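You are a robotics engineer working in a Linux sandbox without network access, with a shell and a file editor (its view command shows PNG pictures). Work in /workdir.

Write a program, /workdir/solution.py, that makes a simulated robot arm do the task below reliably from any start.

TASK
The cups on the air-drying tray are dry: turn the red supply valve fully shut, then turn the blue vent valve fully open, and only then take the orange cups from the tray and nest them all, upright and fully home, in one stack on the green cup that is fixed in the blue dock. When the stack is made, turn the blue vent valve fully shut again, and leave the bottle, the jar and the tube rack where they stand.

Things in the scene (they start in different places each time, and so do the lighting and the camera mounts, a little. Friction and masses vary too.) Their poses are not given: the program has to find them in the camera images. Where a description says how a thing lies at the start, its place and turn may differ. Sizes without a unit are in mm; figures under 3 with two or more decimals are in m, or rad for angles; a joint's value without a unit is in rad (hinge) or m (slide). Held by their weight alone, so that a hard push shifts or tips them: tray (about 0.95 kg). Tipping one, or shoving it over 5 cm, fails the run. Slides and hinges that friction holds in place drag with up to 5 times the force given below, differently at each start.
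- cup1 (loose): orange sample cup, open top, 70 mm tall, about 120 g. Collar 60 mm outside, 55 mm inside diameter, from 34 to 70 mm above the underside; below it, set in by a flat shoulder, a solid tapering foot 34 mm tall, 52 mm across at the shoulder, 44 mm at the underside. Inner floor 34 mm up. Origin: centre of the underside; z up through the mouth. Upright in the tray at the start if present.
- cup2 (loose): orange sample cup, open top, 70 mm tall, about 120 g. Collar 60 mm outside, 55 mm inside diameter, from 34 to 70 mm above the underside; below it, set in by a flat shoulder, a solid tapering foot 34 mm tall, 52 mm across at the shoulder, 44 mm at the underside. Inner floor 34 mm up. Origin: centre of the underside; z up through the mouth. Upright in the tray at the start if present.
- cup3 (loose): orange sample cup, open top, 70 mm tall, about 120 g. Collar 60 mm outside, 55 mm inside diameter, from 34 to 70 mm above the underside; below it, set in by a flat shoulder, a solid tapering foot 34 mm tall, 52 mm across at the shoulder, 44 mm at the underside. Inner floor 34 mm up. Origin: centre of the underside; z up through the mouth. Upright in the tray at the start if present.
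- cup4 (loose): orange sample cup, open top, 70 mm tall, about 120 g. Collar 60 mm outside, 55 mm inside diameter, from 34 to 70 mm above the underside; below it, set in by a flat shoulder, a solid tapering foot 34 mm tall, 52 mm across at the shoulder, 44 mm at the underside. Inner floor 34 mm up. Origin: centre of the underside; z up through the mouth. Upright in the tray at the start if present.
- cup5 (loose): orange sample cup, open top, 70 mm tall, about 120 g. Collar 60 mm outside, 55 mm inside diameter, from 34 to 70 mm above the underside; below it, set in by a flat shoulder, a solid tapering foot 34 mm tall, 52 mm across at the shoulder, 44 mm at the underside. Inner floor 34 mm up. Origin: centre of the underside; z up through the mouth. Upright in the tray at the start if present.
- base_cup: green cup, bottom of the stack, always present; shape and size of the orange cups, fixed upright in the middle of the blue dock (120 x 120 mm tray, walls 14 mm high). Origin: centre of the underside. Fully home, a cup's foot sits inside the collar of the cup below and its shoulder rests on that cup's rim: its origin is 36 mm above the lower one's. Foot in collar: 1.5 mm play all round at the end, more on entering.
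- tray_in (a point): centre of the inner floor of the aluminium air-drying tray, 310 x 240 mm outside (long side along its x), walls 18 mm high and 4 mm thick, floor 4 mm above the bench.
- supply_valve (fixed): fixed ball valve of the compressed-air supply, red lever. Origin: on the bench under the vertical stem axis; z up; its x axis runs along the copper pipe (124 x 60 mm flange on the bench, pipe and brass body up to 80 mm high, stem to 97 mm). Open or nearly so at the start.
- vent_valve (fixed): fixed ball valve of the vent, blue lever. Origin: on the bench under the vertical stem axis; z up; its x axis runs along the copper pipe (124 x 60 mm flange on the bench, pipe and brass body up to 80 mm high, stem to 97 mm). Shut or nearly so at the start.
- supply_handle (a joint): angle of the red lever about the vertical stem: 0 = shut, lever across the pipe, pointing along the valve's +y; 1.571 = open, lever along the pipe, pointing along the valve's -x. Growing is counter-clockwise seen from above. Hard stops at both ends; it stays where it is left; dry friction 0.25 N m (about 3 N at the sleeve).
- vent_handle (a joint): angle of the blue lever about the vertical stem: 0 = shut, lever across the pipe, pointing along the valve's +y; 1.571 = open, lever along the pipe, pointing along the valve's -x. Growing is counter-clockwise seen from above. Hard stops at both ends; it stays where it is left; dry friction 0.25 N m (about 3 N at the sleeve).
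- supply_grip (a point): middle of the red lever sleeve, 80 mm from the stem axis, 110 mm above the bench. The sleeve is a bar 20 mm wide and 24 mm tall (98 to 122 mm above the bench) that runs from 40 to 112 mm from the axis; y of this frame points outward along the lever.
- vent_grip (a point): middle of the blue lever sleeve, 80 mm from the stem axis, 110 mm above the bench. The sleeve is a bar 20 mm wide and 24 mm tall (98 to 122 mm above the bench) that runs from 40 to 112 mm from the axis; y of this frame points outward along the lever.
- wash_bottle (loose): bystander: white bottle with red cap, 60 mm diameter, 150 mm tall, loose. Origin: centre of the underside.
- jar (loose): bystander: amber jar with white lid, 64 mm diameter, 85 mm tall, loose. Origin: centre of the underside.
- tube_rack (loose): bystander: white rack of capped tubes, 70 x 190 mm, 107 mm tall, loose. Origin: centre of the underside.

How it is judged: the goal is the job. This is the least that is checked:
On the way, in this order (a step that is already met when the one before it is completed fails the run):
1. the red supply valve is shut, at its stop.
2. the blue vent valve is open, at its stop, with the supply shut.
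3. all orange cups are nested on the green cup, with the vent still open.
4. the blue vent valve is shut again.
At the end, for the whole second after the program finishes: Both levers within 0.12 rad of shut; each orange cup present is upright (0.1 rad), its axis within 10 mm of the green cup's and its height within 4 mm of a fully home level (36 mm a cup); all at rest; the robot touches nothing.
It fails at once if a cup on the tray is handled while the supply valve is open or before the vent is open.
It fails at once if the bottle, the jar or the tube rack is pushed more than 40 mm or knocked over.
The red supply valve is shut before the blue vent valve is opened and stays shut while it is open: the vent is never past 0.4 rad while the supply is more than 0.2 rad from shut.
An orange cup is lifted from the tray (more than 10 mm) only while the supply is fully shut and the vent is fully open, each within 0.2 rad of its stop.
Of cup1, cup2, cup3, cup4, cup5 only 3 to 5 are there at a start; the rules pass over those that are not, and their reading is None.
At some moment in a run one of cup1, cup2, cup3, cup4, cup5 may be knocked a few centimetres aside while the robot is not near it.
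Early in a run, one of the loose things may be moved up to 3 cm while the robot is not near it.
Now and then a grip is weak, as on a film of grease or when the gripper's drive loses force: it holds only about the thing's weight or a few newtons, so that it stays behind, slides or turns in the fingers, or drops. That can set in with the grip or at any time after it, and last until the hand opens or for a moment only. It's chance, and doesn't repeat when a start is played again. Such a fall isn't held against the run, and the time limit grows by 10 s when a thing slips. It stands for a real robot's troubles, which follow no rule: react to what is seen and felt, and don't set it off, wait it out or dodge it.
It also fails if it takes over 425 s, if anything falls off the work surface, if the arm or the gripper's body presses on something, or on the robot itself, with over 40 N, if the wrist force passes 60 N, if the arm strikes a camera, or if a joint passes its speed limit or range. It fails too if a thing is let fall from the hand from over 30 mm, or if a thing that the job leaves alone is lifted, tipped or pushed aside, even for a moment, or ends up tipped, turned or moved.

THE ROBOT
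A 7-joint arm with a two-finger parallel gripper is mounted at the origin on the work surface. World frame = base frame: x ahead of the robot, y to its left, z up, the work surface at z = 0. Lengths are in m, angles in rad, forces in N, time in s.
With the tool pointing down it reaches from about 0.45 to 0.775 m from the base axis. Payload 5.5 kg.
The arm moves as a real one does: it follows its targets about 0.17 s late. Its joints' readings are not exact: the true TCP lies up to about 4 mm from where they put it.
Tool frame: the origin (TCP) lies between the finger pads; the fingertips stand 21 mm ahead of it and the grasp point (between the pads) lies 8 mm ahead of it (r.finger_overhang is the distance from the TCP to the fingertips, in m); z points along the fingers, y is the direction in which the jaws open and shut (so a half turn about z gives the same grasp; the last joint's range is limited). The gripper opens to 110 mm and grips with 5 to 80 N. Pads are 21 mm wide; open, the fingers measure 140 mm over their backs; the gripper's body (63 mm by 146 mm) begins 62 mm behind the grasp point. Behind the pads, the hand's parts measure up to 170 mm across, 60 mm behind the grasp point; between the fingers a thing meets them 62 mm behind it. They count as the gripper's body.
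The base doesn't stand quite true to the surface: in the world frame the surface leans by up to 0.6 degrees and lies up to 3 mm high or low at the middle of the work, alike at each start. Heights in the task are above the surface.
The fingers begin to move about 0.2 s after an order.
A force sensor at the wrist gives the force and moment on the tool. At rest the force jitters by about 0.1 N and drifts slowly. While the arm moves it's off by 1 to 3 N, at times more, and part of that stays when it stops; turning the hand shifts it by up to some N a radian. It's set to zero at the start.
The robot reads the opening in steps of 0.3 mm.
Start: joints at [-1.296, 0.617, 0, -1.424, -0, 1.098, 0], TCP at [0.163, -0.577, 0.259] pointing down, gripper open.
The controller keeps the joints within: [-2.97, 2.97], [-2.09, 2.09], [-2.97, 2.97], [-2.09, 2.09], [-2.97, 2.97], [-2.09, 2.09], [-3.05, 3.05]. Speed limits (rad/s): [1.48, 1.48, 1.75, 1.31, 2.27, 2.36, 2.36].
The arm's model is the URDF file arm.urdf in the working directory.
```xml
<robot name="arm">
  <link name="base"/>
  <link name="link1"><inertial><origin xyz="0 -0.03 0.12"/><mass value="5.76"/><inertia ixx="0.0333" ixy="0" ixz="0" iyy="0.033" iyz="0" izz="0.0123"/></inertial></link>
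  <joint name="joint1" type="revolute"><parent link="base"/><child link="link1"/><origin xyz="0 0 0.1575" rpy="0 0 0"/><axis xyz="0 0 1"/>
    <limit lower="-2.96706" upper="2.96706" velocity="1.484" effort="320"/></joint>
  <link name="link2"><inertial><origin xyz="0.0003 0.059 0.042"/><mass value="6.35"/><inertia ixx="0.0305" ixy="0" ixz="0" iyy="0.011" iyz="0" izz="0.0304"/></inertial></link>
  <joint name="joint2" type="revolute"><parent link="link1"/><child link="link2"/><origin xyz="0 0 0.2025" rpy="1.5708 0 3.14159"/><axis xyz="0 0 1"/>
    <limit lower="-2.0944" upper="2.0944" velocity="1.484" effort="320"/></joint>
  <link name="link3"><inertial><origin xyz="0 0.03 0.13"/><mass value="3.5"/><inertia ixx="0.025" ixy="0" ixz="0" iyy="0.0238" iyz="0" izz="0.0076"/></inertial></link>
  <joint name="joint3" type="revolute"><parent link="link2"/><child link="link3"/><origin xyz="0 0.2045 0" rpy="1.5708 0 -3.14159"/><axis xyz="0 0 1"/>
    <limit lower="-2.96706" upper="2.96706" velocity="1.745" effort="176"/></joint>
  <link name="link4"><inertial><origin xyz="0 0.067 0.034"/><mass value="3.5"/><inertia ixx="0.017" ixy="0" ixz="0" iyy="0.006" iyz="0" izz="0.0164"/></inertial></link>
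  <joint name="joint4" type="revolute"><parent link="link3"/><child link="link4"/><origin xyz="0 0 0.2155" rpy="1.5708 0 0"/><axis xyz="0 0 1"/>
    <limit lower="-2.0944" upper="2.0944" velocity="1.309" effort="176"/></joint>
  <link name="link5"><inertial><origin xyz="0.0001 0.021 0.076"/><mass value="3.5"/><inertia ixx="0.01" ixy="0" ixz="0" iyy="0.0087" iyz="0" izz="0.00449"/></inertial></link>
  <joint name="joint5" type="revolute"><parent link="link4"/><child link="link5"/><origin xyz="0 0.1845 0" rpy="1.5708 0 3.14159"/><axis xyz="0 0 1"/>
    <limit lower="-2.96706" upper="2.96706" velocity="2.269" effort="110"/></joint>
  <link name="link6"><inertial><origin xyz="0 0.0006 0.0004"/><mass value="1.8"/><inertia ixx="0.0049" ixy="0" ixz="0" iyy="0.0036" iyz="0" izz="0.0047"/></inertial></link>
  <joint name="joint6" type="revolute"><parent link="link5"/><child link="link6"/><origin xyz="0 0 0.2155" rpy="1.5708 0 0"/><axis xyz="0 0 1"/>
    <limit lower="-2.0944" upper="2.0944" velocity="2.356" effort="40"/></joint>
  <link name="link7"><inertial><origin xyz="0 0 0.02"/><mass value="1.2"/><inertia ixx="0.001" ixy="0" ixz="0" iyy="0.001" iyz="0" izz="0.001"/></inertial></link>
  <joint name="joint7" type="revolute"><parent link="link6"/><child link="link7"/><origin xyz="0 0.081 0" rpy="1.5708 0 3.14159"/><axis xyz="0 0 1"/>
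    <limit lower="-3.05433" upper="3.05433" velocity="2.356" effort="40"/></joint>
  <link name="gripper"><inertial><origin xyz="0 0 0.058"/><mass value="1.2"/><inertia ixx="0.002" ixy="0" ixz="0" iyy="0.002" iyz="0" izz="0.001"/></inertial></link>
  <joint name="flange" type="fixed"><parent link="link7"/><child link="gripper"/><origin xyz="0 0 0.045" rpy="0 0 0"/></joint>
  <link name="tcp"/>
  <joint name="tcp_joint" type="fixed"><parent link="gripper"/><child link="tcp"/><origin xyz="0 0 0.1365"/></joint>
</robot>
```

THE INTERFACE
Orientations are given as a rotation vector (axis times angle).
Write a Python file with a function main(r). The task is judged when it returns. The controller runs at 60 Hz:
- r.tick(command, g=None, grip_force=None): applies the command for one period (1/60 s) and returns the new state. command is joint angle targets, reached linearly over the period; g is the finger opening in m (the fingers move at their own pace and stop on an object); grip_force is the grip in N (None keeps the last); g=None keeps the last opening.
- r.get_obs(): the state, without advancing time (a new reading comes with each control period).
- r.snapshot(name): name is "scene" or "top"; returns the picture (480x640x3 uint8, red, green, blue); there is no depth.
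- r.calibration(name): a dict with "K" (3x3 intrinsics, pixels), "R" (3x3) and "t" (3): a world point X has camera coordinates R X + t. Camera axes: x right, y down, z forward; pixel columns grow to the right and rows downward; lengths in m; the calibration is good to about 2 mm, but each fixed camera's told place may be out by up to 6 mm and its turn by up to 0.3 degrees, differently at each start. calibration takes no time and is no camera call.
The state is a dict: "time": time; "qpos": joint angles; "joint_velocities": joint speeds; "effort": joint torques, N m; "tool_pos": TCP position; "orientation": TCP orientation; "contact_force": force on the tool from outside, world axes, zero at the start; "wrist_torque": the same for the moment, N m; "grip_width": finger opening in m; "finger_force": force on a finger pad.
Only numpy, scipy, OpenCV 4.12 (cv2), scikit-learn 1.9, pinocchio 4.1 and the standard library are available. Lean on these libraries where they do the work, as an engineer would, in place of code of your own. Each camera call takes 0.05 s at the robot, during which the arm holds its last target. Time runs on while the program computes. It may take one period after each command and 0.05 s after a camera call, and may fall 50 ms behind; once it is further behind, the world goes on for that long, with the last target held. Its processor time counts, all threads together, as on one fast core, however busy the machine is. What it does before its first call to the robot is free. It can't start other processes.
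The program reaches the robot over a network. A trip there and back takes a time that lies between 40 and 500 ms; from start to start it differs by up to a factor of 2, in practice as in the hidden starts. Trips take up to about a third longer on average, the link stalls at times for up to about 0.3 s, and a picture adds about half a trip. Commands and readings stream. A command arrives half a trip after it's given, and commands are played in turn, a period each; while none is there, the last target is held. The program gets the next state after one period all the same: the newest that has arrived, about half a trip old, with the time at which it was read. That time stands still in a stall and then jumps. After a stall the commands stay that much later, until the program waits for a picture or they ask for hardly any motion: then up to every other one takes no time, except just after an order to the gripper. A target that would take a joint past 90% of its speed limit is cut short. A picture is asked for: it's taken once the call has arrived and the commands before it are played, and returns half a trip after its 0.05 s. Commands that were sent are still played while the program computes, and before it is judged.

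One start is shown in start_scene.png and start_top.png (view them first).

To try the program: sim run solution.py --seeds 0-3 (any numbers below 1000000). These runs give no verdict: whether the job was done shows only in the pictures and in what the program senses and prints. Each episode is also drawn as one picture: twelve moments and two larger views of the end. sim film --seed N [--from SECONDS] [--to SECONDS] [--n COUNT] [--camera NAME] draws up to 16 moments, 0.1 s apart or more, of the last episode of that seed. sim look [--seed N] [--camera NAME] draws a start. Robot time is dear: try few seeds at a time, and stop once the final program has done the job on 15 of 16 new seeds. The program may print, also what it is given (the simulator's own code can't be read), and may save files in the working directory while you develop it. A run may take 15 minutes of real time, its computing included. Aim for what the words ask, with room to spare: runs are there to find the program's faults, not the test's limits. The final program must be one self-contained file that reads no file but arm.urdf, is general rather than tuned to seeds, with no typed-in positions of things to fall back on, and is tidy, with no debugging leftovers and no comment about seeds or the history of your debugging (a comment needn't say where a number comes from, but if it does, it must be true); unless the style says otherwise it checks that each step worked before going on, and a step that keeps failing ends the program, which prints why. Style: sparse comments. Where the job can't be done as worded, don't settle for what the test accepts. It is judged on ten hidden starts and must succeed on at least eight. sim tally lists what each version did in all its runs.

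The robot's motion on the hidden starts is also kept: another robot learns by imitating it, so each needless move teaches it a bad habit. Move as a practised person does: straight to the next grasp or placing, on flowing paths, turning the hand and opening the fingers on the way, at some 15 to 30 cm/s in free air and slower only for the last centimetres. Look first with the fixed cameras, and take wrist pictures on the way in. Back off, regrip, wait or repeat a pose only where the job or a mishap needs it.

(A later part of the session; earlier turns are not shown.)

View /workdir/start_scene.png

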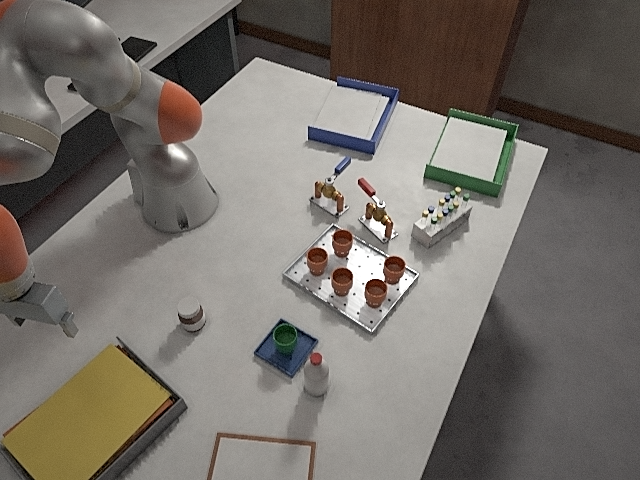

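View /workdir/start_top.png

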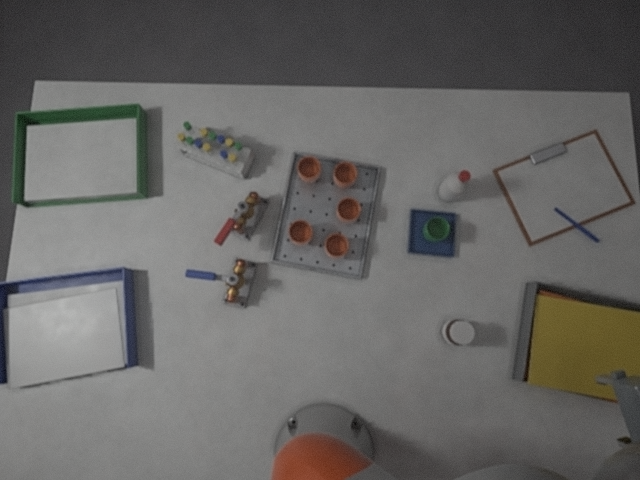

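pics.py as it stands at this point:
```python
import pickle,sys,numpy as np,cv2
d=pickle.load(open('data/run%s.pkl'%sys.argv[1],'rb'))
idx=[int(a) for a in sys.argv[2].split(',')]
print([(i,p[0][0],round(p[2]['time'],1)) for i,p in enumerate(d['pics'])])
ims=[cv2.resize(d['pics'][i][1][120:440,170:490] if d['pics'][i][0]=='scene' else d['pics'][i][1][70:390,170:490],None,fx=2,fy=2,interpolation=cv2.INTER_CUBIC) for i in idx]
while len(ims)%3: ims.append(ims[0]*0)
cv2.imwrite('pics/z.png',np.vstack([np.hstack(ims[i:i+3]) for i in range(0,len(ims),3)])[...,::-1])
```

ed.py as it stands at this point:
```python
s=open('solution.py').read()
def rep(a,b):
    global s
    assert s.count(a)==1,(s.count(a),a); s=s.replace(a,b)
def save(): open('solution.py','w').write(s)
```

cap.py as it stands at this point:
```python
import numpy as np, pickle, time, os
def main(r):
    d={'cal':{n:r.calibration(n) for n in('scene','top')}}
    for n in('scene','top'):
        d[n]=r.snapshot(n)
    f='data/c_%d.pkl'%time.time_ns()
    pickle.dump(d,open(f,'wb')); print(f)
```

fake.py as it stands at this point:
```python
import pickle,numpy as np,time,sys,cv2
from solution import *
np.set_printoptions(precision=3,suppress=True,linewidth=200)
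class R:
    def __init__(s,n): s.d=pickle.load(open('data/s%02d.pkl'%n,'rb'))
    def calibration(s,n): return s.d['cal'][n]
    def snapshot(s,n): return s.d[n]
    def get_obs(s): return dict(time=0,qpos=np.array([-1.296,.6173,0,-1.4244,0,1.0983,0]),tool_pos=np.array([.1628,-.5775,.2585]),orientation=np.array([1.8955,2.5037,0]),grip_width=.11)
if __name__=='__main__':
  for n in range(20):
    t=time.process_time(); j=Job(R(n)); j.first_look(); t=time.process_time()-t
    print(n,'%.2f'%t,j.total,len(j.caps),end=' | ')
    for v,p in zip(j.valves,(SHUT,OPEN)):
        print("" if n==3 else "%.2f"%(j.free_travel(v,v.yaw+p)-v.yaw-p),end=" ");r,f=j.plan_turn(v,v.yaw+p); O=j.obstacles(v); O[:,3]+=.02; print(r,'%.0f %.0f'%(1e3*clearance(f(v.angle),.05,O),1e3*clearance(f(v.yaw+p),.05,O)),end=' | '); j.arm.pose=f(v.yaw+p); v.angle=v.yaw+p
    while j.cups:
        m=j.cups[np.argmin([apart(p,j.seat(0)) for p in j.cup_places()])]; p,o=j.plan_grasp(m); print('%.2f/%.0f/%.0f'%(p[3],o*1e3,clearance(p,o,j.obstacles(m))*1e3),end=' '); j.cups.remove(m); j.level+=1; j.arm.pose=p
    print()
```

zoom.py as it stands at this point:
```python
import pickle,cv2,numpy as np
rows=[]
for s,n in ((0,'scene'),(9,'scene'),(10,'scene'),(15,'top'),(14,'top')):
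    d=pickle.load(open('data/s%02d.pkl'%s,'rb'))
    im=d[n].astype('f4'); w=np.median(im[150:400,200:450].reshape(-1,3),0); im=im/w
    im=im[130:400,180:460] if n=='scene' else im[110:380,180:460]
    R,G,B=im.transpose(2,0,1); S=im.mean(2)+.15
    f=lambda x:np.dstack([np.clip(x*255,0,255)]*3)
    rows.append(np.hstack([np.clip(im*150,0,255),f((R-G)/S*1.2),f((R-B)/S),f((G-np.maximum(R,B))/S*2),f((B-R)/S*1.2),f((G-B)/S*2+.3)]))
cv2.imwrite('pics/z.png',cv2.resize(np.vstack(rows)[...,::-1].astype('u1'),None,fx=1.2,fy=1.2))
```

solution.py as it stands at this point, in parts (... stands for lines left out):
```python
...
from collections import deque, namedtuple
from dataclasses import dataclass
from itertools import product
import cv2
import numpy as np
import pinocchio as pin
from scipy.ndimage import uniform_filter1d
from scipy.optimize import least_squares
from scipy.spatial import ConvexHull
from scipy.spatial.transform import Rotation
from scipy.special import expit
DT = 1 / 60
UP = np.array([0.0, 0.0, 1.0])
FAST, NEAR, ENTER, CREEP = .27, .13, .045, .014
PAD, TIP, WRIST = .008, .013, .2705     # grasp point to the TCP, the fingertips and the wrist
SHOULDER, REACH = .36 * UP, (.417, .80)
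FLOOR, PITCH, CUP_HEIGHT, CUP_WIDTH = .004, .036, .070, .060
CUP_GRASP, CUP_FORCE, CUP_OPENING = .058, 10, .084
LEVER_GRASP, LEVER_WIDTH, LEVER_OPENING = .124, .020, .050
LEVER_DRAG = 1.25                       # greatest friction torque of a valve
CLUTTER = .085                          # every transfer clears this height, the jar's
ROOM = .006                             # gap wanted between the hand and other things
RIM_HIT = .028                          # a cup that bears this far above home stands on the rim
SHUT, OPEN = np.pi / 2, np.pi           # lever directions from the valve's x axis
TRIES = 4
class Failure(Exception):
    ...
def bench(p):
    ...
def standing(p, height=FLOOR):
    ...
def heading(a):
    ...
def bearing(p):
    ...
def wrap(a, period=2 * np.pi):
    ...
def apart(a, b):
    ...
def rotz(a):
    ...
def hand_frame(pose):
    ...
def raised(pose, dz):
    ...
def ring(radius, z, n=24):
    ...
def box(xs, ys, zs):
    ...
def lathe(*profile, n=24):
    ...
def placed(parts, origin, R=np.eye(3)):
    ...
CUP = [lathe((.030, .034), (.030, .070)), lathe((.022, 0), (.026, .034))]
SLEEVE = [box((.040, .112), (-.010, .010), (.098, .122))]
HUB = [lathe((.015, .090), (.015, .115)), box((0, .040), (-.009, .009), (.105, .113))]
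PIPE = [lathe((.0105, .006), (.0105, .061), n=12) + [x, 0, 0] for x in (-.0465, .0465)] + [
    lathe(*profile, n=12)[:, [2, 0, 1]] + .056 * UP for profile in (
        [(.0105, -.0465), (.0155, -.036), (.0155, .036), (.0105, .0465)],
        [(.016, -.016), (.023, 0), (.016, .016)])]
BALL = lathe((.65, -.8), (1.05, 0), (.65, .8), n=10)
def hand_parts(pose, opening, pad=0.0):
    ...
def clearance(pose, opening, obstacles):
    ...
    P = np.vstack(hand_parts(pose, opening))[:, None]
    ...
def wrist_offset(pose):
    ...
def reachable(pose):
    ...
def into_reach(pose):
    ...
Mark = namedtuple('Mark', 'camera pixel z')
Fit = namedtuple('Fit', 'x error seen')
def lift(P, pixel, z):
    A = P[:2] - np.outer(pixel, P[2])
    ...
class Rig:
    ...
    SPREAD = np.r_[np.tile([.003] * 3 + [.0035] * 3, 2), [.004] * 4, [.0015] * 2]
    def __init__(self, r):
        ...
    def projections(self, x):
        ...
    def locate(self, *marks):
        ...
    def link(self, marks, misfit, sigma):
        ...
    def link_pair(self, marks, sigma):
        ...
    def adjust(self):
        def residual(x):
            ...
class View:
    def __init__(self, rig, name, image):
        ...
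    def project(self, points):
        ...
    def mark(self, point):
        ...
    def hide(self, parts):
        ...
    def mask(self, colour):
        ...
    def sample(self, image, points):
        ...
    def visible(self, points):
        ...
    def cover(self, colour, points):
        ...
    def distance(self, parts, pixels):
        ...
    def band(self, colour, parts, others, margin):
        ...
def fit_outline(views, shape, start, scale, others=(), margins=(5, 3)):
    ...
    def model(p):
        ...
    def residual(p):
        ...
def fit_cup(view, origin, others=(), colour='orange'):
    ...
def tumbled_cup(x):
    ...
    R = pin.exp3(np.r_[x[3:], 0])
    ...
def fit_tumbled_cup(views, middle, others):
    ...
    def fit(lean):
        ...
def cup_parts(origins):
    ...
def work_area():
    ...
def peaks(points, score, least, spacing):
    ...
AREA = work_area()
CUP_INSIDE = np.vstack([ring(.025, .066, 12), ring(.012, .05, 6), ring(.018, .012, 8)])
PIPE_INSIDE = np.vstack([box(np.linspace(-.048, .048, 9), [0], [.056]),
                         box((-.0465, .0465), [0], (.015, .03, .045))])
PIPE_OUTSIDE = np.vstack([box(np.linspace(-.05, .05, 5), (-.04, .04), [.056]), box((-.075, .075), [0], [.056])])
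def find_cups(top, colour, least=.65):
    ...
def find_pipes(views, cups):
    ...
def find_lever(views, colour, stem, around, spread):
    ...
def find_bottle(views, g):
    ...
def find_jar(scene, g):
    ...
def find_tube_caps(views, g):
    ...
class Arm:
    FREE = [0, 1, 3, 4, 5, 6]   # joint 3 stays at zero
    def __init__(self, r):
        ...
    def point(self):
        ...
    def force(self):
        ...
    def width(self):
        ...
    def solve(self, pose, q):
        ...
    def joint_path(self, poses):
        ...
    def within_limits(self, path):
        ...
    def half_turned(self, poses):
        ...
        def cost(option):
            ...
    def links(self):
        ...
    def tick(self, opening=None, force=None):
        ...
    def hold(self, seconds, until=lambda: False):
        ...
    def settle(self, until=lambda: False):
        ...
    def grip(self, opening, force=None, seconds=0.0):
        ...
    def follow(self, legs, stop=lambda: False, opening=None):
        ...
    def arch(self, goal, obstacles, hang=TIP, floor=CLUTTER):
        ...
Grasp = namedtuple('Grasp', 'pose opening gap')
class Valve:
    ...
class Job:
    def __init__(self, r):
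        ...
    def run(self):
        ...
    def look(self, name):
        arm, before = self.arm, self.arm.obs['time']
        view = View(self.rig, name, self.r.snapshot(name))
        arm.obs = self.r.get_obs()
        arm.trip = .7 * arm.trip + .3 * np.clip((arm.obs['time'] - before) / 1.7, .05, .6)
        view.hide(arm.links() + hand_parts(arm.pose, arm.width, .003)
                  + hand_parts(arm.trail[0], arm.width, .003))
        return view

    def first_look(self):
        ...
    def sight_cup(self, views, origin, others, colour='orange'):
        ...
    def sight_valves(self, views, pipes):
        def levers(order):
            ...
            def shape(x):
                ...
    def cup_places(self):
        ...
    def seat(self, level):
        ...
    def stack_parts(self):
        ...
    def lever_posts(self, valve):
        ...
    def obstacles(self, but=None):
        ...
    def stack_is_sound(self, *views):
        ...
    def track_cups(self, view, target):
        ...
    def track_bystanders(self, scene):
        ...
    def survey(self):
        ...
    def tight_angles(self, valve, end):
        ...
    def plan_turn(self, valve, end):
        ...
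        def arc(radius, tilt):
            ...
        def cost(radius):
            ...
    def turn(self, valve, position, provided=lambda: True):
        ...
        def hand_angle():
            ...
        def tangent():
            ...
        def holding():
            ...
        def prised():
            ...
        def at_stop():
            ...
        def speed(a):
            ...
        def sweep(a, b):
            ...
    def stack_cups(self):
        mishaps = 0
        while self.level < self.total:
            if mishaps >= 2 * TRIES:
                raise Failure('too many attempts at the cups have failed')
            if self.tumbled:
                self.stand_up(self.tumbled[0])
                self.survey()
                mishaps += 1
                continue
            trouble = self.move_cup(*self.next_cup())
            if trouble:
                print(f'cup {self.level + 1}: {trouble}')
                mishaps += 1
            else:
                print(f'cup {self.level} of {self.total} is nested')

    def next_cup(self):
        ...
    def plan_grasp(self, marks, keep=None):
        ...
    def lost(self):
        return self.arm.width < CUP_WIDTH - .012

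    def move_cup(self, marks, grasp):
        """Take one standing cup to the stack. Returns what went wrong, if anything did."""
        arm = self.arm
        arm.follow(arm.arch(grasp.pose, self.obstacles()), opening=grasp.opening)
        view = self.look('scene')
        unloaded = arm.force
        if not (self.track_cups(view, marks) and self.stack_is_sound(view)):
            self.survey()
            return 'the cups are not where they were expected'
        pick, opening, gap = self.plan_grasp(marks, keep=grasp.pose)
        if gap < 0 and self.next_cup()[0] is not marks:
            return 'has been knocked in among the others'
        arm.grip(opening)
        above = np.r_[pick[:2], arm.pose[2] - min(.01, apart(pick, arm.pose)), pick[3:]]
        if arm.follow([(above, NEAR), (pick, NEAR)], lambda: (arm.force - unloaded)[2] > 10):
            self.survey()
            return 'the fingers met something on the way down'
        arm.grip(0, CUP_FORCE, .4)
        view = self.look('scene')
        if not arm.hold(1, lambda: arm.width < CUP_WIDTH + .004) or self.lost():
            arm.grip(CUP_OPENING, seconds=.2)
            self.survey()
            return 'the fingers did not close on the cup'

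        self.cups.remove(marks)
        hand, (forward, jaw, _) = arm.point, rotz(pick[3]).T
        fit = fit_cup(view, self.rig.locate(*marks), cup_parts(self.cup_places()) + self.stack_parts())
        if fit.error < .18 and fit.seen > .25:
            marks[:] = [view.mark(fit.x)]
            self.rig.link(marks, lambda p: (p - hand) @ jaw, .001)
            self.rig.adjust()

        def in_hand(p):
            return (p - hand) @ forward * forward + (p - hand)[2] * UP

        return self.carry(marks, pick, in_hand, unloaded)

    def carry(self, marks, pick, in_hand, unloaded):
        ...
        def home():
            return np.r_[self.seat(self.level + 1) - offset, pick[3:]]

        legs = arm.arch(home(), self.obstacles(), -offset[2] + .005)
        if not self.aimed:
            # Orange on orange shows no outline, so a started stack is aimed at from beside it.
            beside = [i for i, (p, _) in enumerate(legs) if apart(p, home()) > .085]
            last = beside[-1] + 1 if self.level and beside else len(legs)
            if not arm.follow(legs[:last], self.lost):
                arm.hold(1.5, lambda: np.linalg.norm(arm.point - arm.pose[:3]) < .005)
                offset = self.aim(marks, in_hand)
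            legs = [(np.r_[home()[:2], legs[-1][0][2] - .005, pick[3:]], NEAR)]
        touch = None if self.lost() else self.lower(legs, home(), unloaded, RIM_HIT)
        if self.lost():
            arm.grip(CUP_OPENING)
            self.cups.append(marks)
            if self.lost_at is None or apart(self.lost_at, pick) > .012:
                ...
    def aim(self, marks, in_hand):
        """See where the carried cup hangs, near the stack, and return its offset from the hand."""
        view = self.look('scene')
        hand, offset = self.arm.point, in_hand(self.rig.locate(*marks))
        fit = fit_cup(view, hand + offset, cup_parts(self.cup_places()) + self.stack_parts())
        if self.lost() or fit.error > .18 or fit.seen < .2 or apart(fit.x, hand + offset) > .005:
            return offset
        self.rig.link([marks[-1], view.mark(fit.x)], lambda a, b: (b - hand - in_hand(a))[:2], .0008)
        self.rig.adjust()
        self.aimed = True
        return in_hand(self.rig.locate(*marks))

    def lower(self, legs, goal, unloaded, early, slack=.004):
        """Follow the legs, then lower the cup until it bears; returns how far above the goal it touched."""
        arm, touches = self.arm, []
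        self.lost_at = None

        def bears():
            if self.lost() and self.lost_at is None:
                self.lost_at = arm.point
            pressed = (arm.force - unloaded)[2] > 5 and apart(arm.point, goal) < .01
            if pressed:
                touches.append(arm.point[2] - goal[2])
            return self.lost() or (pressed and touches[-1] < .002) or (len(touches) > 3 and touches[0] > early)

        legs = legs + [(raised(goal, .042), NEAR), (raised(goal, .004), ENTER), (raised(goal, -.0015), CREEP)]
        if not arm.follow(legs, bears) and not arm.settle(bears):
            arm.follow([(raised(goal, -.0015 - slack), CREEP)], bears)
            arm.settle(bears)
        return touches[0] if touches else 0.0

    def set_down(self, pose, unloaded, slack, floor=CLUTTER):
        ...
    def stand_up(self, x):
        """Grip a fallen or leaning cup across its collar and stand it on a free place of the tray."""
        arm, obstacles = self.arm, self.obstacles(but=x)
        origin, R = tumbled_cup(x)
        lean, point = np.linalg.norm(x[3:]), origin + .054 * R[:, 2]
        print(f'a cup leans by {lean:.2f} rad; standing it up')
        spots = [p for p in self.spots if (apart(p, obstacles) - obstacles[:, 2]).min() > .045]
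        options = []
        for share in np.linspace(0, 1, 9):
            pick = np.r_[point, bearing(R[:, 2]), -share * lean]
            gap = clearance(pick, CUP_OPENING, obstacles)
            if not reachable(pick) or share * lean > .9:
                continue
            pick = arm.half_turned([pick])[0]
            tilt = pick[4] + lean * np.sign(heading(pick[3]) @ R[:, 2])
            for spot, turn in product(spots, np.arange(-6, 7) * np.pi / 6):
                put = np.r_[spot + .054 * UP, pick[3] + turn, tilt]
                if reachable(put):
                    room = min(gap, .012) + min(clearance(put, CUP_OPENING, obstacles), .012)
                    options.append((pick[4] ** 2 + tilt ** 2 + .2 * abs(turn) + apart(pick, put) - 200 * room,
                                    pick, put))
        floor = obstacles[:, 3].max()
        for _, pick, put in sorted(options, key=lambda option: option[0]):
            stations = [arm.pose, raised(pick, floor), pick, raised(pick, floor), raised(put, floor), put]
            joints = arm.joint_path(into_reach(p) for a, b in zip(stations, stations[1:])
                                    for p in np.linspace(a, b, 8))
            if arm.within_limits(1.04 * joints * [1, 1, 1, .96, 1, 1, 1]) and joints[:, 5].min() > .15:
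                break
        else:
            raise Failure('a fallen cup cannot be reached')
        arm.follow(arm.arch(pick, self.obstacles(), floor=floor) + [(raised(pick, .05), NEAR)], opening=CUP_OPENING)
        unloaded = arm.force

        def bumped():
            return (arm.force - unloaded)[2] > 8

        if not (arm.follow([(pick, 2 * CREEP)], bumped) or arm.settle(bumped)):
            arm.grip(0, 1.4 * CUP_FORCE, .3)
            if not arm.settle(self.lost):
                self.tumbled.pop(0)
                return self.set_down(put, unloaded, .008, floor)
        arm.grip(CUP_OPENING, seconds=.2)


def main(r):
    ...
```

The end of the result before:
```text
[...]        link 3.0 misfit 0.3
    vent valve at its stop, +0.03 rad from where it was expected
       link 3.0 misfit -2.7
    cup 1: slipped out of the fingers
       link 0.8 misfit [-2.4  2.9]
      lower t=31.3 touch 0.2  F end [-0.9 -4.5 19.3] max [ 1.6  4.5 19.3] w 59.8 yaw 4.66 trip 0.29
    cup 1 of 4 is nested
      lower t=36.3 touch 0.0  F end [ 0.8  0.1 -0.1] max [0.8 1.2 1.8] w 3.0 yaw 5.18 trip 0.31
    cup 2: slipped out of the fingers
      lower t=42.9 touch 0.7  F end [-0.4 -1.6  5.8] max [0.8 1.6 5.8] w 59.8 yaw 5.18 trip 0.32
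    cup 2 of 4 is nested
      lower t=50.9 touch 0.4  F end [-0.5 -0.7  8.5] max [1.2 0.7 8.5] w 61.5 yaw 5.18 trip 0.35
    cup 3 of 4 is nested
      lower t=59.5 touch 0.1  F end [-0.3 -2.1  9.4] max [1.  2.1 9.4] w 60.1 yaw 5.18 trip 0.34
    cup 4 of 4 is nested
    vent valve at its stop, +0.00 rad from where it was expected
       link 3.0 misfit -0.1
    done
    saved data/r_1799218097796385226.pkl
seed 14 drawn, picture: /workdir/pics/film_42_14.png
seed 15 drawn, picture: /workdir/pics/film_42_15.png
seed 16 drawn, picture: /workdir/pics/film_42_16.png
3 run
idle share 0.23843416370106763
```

```bash
cd /workdir; grep -E "^seed|link 1.0|slipped" run.log | head -40; python3 - <<'E'
import pickle,numpy as np
np.set_printoptions(precision=1,suppress=True,linewidth=200)
for n in (15,16):
  d=pickle.load(open('data/run%d.pkl'%n,'rb')); L=[l[3] for l in d['log']]
  w=np.array([o['grip_width'] for o in L])
  for i in np.nonzero((w[1:]<.015)&(w[:-1]>=.015))[0]:
    print(n)
    for o in L[i-70:i+1:7]: print('%.2f'%o['time'],o['tool_pos']*1e3,o['contact_force'],'%.1f %.1f'%(o['grip_width']*1e3,o['finger_force']))
E
python3 pics.py 15 2,3,4,5,6,7
```

View /workdir/pics/z.png

```text
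seed 14: ran (67.98 s, 0.92 s of it while the program computed)
       link 1.0 misfit -0.2
       link 1.0 misfit -0.0
       link 1.0 misfit -0.2
       link 1.0 misfit -0.6
       link 1.0 misfit -0.2
seed 15: ran (70.07 s, 1.24 s of it while the program computed)
       link 1.0 misfit 1.7
    cup 1: slipped out of the fingers
       link 1.0 misfit 0.1
    cup 1: slipped out of the fingers
       link 1.0 misfit -0.0
       link 1.0 misfit -1.3
       link 1.0 misfit 0.1
seed 16: ran (68.77 s, 1.25 s of it while the program computed)
       link 1.0 misfit 0.1
    cup 1: slipped out of the fingers
       link 1.0 misfit -0.2
       link 1.0 misfit -2.8
    cup 2: slipped out of the fingers
       link 1.0 misfit -1.0
       link 1.0 misfit -0.1
       link 1.0 misfit 1.3
seed 14 drawn, picture: /workdir/pics/film_42_14.png
seed 15 drawn, picture: /workdir/pics/film_42_15.png
seed 16 drawn, picture: /workdir/pics/film_42_16.png
15
18.07 [564.  -63.8 104.8] [-0.2  0.3  0.6] 83.9 0.0
18.23 [564.  -63.8  86.2] [ 0.2 -0.1 -0.8] 83.9 0.0
18.36 [563.8 -63.8  76.8] [ 0.2 -0.3 -0.6] 83.9 0.0
18.47 [563.8 -63.8  73.4] [ 0.1  0.  -0.3] 83.9 0.0
19.12 [563.9 -63.8  71.9] [-2.7  0.3 10.4] 60.1 10.0
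19.23 [563.9 -63.8  71.7] [0.2 0.  1.2] 59.8 10.0
19.33 [563.9 -63.8  71.7] [ 0.  -0.1  0.9] 59.8 10.0
19.48 [563.8 -63.8  72.6] [ 0.3  0.3 -1.6] 59.8 10.0
19.59 [563.7 -63.8  78.6] [-0.4  0.4 -2.8] 59.8 10.0
19.70 [563.8 -63.8  90.4] [-0.3  0.3 -1.8] 59.8 10.0
19.81 [564.  -63.8 106.4] [-0.4 -0.1  0.1] 18.0 0.0
15
27.53 [563.8 -63.5  97.3] [ 0.1  0.3 -0. ] 83.9 0.0
27.60 [563.8 -63.5  89.9] [-0.2 -0.4 -1.1] 83.9 0.0
27.69 [563.7 -63.5  81.6] [-0.2  0.3 -0.7] 83.9 0.0
28.47 [563.7 -63.5  71.7] [0.  0.1 1.1] 59.8 10.0
28.56 [563.7 -63.5  71.7] [ 0.2 -0.1  1.1] 59.8 10.0
28.66 [563.7 -63.5  71.7] [ 0.  -0.   1.3] 59.8 10.0
28.82 [563.7 -63.5  71.7] [ 0.2  0.  -0.7] 59.8 10.0
28.91 [563.6 -63.5  72. ] [-0.1 -0.  -1.2] 59.8 10.0
29.04 [563.5 -63.5  76.9] [-0.5 -0.2 -2.3] 59.8 10.0
29.09 [563.5 -63.5  81.4] [-0.9 -0.9 -2.1] 59.8 10.0
29.27 [563.8 -63.5 107.1] [-0.5 -0.2 -0.2] 18.0 0.0
16
16.98 [466.6  -9.1 105. ] [0.1 0.3 1. ] 83.9 0.0
17.08 [466.6  -9.2  93.2] [ 0.5  0.9 -0.2] 83.9 0.0
17.22 [466.4  -9.2  80.2] [-0.   0.9 -0.7] 83.9 0.0
17.33 [466.3  -9.2  74.3] [ 0.   0.4 -0.7] 83.9 0.0
17.94 [466.4  -9.2  71.4] [0.6 0.5 0.2] 60.1 2.9
18.02 [466.4  -9.2  71.4] [0.6 0.5 0.5] 60.1 2.9
18.17 [466.4  -9.2  71.4] [0.6 0.7 0.5] 60.1 2.9
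18.27 [466.4  -9.2  71.6] [ 0.6  0.5 -0.3] 60.1 2.9
18.40 [466.3  -9.2  75.2] [ 0.7  0.4 -0.9] 60.1 2.9
18.52 [466.3  -9.2  86.4] [-0.4  0.5 -1.2] 60.1 2.9
18.67 [466.6  -9.2 107. ] [ 0.5  1.  -0.2] 17.7 0.0
16
34.49 [625.5   1.5  97.6] [ 0.2  0.4 -0.7] 83.9 0.0
34.60 [625.4   1.5  85.6] [-0.3  1.5 -0.4] 83.9 0.0
34.70 [625.3   1.5  78. ] [-0.4  0.5 -0.6] 83.9 0.0
34.83 [625.3   1.5  73.9] [-0.2  0.9  0. ] 83.9 0.0
35.50 [625.4   1.5  72.5] [0.  0.6 0.6] 60.1 3.3
35.60 [625.4   1.5  72.5] [-0.2  0.8  0.4] 60.1 3.3
35.67 [625.4   1.5  72.5] [0.1 0.5 0.4] 60.1 3.3
35.81 [625.3   1.5  72.8] [ 0.   0.7 -0.3] 60.1 3.3
35.92 [625.2   1.5  75.3] [-0.   0.9 -1.7] 60.1 3.3
36.03 [625.2   1.5  85. ] [-0.5  0.9 -0.5] 60.1 3.3
36.20 [625.4   1.5 105.4] [-1.   0.1 -0.9] 21.1 0.0
[(0, 't', 0.3), (1, 's', 0.8), (2, 's', 17.2), (3, 's', 19.0), (4, 't', 22.9), (5, 's', 23.4), (6, 's', 26.6), (7, 's', 28.4), (8, 't', 32.4), (9, 's', 32.9), (10, 's', 36.2), (11, 's', 37.9), (12, 's', 41.1), (13, 's', 45.8), (14, 's', 47.5), (15, 's', 54.2), (16, 's', 56.1), (17, 's', 64.4), (18, 's', 67.9), (19, 't', 68.4)]
```

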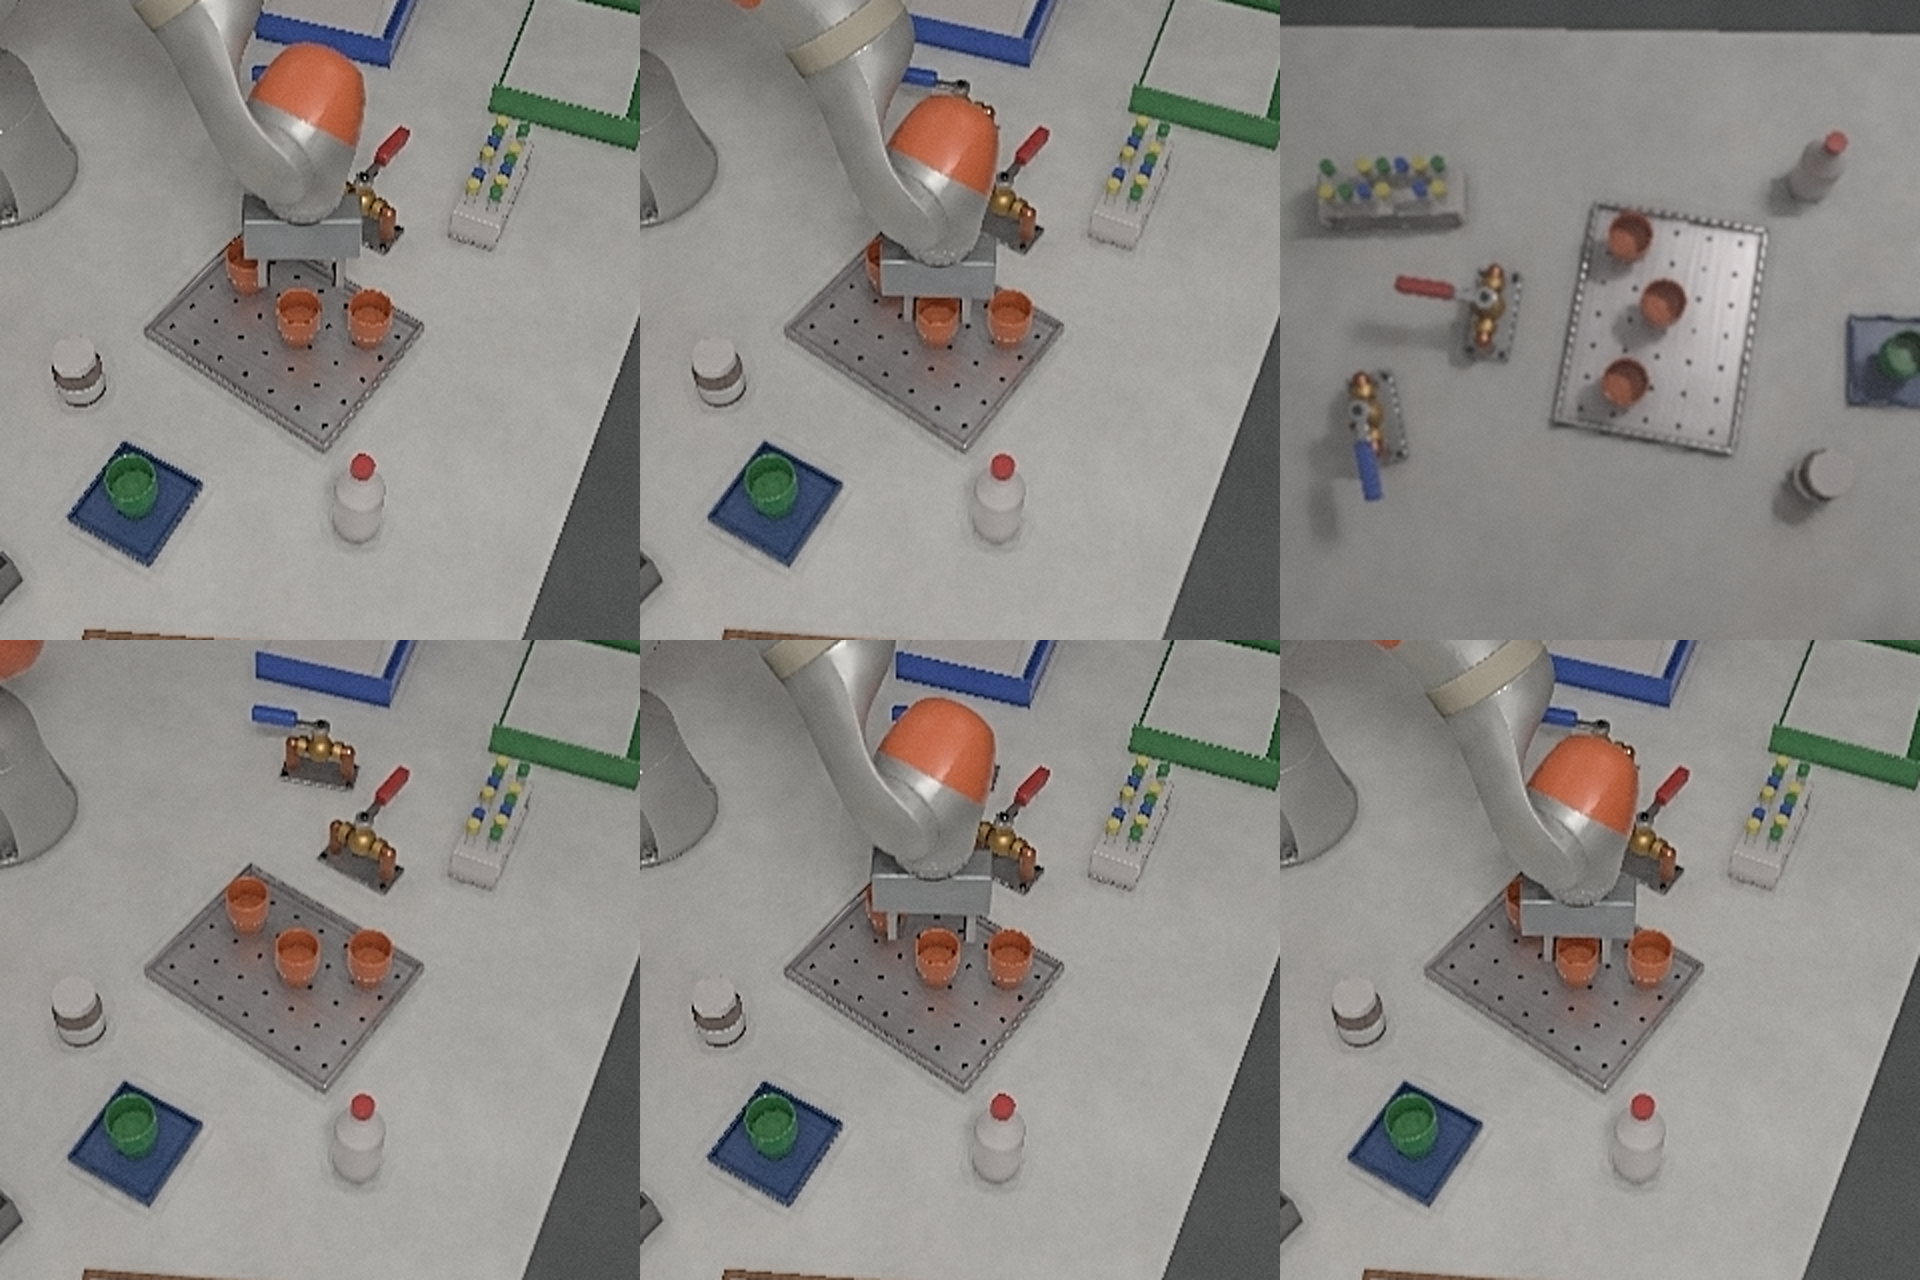

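```bash
cd /workdir; python3 - <<'E'
from ed import *
rep("""        return self.arm.width < CUP_WIDTH - .012
""",'''        """Whether the fingers are empty; notes where the hand was when they first felt so."""
        empty = self.arm.width < CUP_WIDTH - .012
        if not empty:
            self.lost_at = None
        elif self.lost_at is None:
            self.lost_at = self.arm.point
        return empty
''')
rep("        self.lost_at = None\n\n        def bears():\n            if self.lost() and self.lost_at is None:\n                self.lost_at = arm.point\n","\n        def bears():\n")
rep("if self.lost_at is None or apart(self.lost_at, pick) > .012:","if apart(self.lost_at, pick) > .012:")
rep("""            return 'the fingers did not close on the cup'
""","""            return 'the fingers did not close on the cup'
        if not arm.hold(.15, lambda: arm.obs['finger_force'] > CUP_FORCE / 2):
            print(f'cup {self.level + 1}: the grip feels weak; gripping again')
            arm.grip(opening, seconds=.4)
            arm.grip(0, CUP_FORCE, .3)
            arm.settle()
""")
rep("apart(fit.x, hand + offset) > .005","apart(fit.x, hand + offset) > .0065")
rep("if arm.within_limits(1.04 * joints * [1, 1, 1, .96, 1, 1, 1]) and joints[:, 5].min() > .15:","if arm.within_limits(joints) and np.abs(joints[:, 6]).max() < 2.9 and joints[:, 5].min() > .15:")
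rep("mishaps >= 2 * TRIES","mishaps >= 3 * TRIES")
rep("""        view.hide(arm.links() + hand_parts(arm.pose, arm.width, .003)
                  + hand_parts(arm.trail[0], arm.width, .003))
""","""        view.hide(arm.links() + hand_parts(arm.pose, arm.width, .003)
                  + hand_parts(arm.trail[0], arm.width, .003))
        if self.bottle is not None:
            view.hide(placed(BOTTLE, self.bottle))
""")
rep("BALL = ","BOTTLE = [lathe((.03, 0), (.03, .1), (.015, .15))]\nBALL = ")
save()
E
sim run cap.py --seeds 20-49 > cap.log; python3 - <<'E'
import re,os
for s,f in re.findall(r'seed (\d+):.*?(data/c_\d+.pkl)',open('cap.log').read(),re.S): os.rename(f,'data/s%02d.pkl'%int(s))
E
cat > t4.py <<'E'
from fake import *
ims=[]
for n in range(20,50):
  try:
    r=R(n); j=Job(r); j.first_look(); v=View(j.rig,'top',r.d['top']); im=r.d['top'].copy()
    for q in j.valves: cv2.polylines(im,[cv2.convexHull(v.project(placed(SLEEVE,standing(j.rig.locate(*q.marks),0),rotz(q.angle))[0]).astype('i4'))],True,(255,255,0))
    for p in j.cup_places()+[j.seat(0),j.bottle+.075*UP]+([j.jar] if j.jar is not None else []): cv2.polylines(im,[v.project(ring(.032,.07)+p).astype('i4')],True,(0,255,255))
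    ims.append(im[110:380,140:500])
    print(n,j.total,len(j.caps),j.jar is not None,end=' | ')
    for v,p in zip(j.valves,(SHUT,OPEN)):
        t=j.tight_angles(v,v.yaw+p); r,f=j.plan_turn(v,v.yaw+p); O=j.obstacles(v); print('%.2f'%(v.angle-v.yaw-SHUT),len(t),r,'tilt %.2f gap %.0f'%(f(v.angle)[4],1e3*min(clearance(f(a),w,O) for a,w in [(v.angle,.05),(v.yaw+p,.05)]+[(a,.02) for a in np.linspace(v.angle,v.yaw+p,15)])),end=' | '); j.arm.pose=f(v.yaw+p); v.angle=v.yaw+p
    while j.cups:
        m,g=j.next_cup(); print('%.2f/%.0f'%(g.pose[3],g.gap*1e3),end=' '); j.cups.remove(m); j.level+=1; j.arm.pose=g.pose
    print()
  except Failure as e: print(n,'FAIL',e)
while len(ims)%5: ims.append(ims[0]*0)
cv2.imwrite('pics/z.png',np.vstack([np.hstack(ims[i:i+5]) for i in range(0,len(ims),5)])[...,::-1])
E
OMP_NUM_THREADS=1 python3 t4.py
```

View /workdir/pics/z.png

```text
20 3 12 True | 1.52 0 0.085 tilt 0.00 gap 66 | 0.03 0 0.085 tilt 0.05 gap 101 | 2.02/19 2.02/50 2.02/73 
21 4 12 True | 1.47 0 0.085 tilt 0.00 gap 59 | 0.06 0 0.085 tilt 0.00 gap 105 | 2.01/41 1.84/16 2.01/47 2.01/88 
22 3 11 True | 1.54 0 0.085 tilt 0.00 gap 46 | 0.08 0 0.085 tilt 0.00 gap 51 | 2.06/28 2.06/89 2.06/97 
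23 4 11 True | 1.55 0 0.085 tilt 0.00 gap 36 | 0.05 0 0.085 tilt 0.00 gap 230 | 2.42/16 2.07/11 2.07/55 2.07/110 
24 5 12 True | 1.49 0 0.085 tilt 0.00 gap 68 | 0.09 0 0.085 tilt 0.00 gap 125 | 2.04/18 2.04/43 1.69/12 2.04/50 2.04/78 
25 4 12 True | 1.52 0 0.085 tilt 0.00 gap 59 | 0.13 0 0.085 tilt 0.00 gap 129 | 1.89/12 2.07/30 2.07/56 2.07/68 
26 4 12 True | 1.53 0 0.085 tilt 0.00 gap 71 | 0.06 0 0.085 tilt 0.00 gap 60 | 2.05/47 2.05/39 2.05/72 2.05/109 
27 3 12 True | 1.45 0 0.085 tilt 0.00 gap 69 | 0.06 0 0.085 tilt 0.05 gap 168 | 2.07/17 2.07/43 2.07/45 
28 5 12 True | 1.55 0 0.085 tilt 0.00 gap 27 | 0.08 0 0.085 tilt 0.00 gap 48 | 2.05/28 2.05/37 1.52/14 2.05/61 2.05/119 
29 3 12 True | 1.52 0 0.085 tilt 0.00 gap 124 | 0.10 0 0.085 tilt 0.00 gap 60 | 2.06/37 2.06/31 2.06/78 
30 4 12 True | 1.49 0 0.085 tilt 0.00 gap 60 | 0.07 0 0.085 tilt 0.00 gap 105 | 2.03/17 2.56/17 1.86/17 2.03/44 
31 4 12 True | 1.46 0 0.085 tilt 0.00 gap 79 | 0.02 0 0.085 tilt 0.00 gap 52 | 2.06/20 2.06/46 2.06/17 2.06/56 
32 5 11 True | 1.54 0 0.085 tilt 0.00 gap 105 | 0.01 0 0.085 tilt 0.00 gap 60 | 2.05/23 2.05/33 2.58/12 2.05/82 2.05/44 
33 4 11 True | 1.49 0 0.085 tilt 0.00 gap 57 | 0.05 0 0.085 tilt 0.00 gap 136 | 2.39/14 2.04/24 2.04/47 2.04/114 
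34 3 12 True | 1.48 0 0.085 tilt 0.00 gap 60 | 0.14 0 0.085 tilt 0.15 gap 54 | 2.02/29 2.02/13 2.02/70 
35 4 12 True | 1.53 0 0.085 tilt 0.00 gap 79 | 0.05 0 0.085 tilt 0.00 gap 60 | 2.04/26 2.04/37 2.04/20 2.04/22 
36 3 11 True | 1.44 0 0.085 tilt 0.00 gap 153 | 0.07 0 0.085 tilt 0.00 gap 68 | 2.06/38 2.06/66 2.06/78 
37 4 12 True | 1.52 0 0.085 tilt 0.00 gap 50 | 0.04 0 0.085 tilt 0.20 gap 87 | 2.07/47 2.07/48 2.07/28 2.07/84 
38 4 12 True | 1.53 0 0.085 tilt 0.00 gap 57 | 0.03 0 0.085 tilt 0.20 gap 248 | 2.05/22 2.05/40 2.05/42 2.05/55 
39 3 12 True | 1.51 0 0.085 tilt 0.00 gap 60 | 0.07 0 0.085 tilt 0.00 gap 30 | 2.05/24 2.05/43 2.05/56 
40 5 12 True | 1.43 0 0.085 tilt 0.00 gap 180 | 0.05 0 0.085 tilt 0.00 gap 68 | 2.23/13 2.06/33 1.88/13 2.06/44 2.06/74 
41 4 5 True | 1.43 0 0.085 tilt 0.00 gap 54 | 0.14 0 0.085 tilt 0.00 gap 123 | 1.69/14 2.04/20 2.04/79 2.04/92 
42 5 6 True | 1.51 0 0.085 tilt 0.00 gap 62 | 0.04 0 0.085 tilt 0.00 gap 57 | 2.01/21 1.66/18 2.01/48 2.01/53 2.01/135 
43 5 6 True | 1.46 0 0.085 tilt 0.00 gap 69 | -0.05 0 0.085 tilt 0.00 gap 224 | 2.05/47 2.05/45 1.52/17 2.05/74 2.05/74 
44 3 12 True | 1.48 0 0.085 tilt 0.00 gap 61 | 0.13 0 0.085 tilt 0.00 gap 46 | 2.08/13 2.08/44 2.08/73 
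45 5 12 True | 1.47 0 0.085 tilt 0.00 gap 61 | 0.10 0 0.085 tilt 0.00 gap 35 | 2.04/22 2.04/47 2.39/13 2.04/64 2.04/96 
46 5 12 True | 1.39 0 0.085 tilt 0.00 gap 59 | 0.10 0 0.085 tilt 0.00 gap 97 | 2.73/14 2.03/30 1.86/11 2.03/42 2.03/78 
47 4 12 True | 1.38 0 0.085 tilt 0.00 gap 61 | 0.06 0 0.085 tilt 0.00 gap 110 | 2.04/32 2.04/47 2.04/17 2.04/71 
48 5 11 False | 1.43 0 0.085 tilt 0.00 gap 76 | 0.05 0 0.085 tilt 0.00 gap 49 | 2.09/31 2.09/48 1.56/14 2.09/70 2.09/81 
49 4 12 True | 1.44 0 0.085 tilt 0.00 gap 111 | 0.03 0 0.085 tilt 0.00 gap 60 | 2.06/33 1.88/12 2.06/47 2.06/64
```

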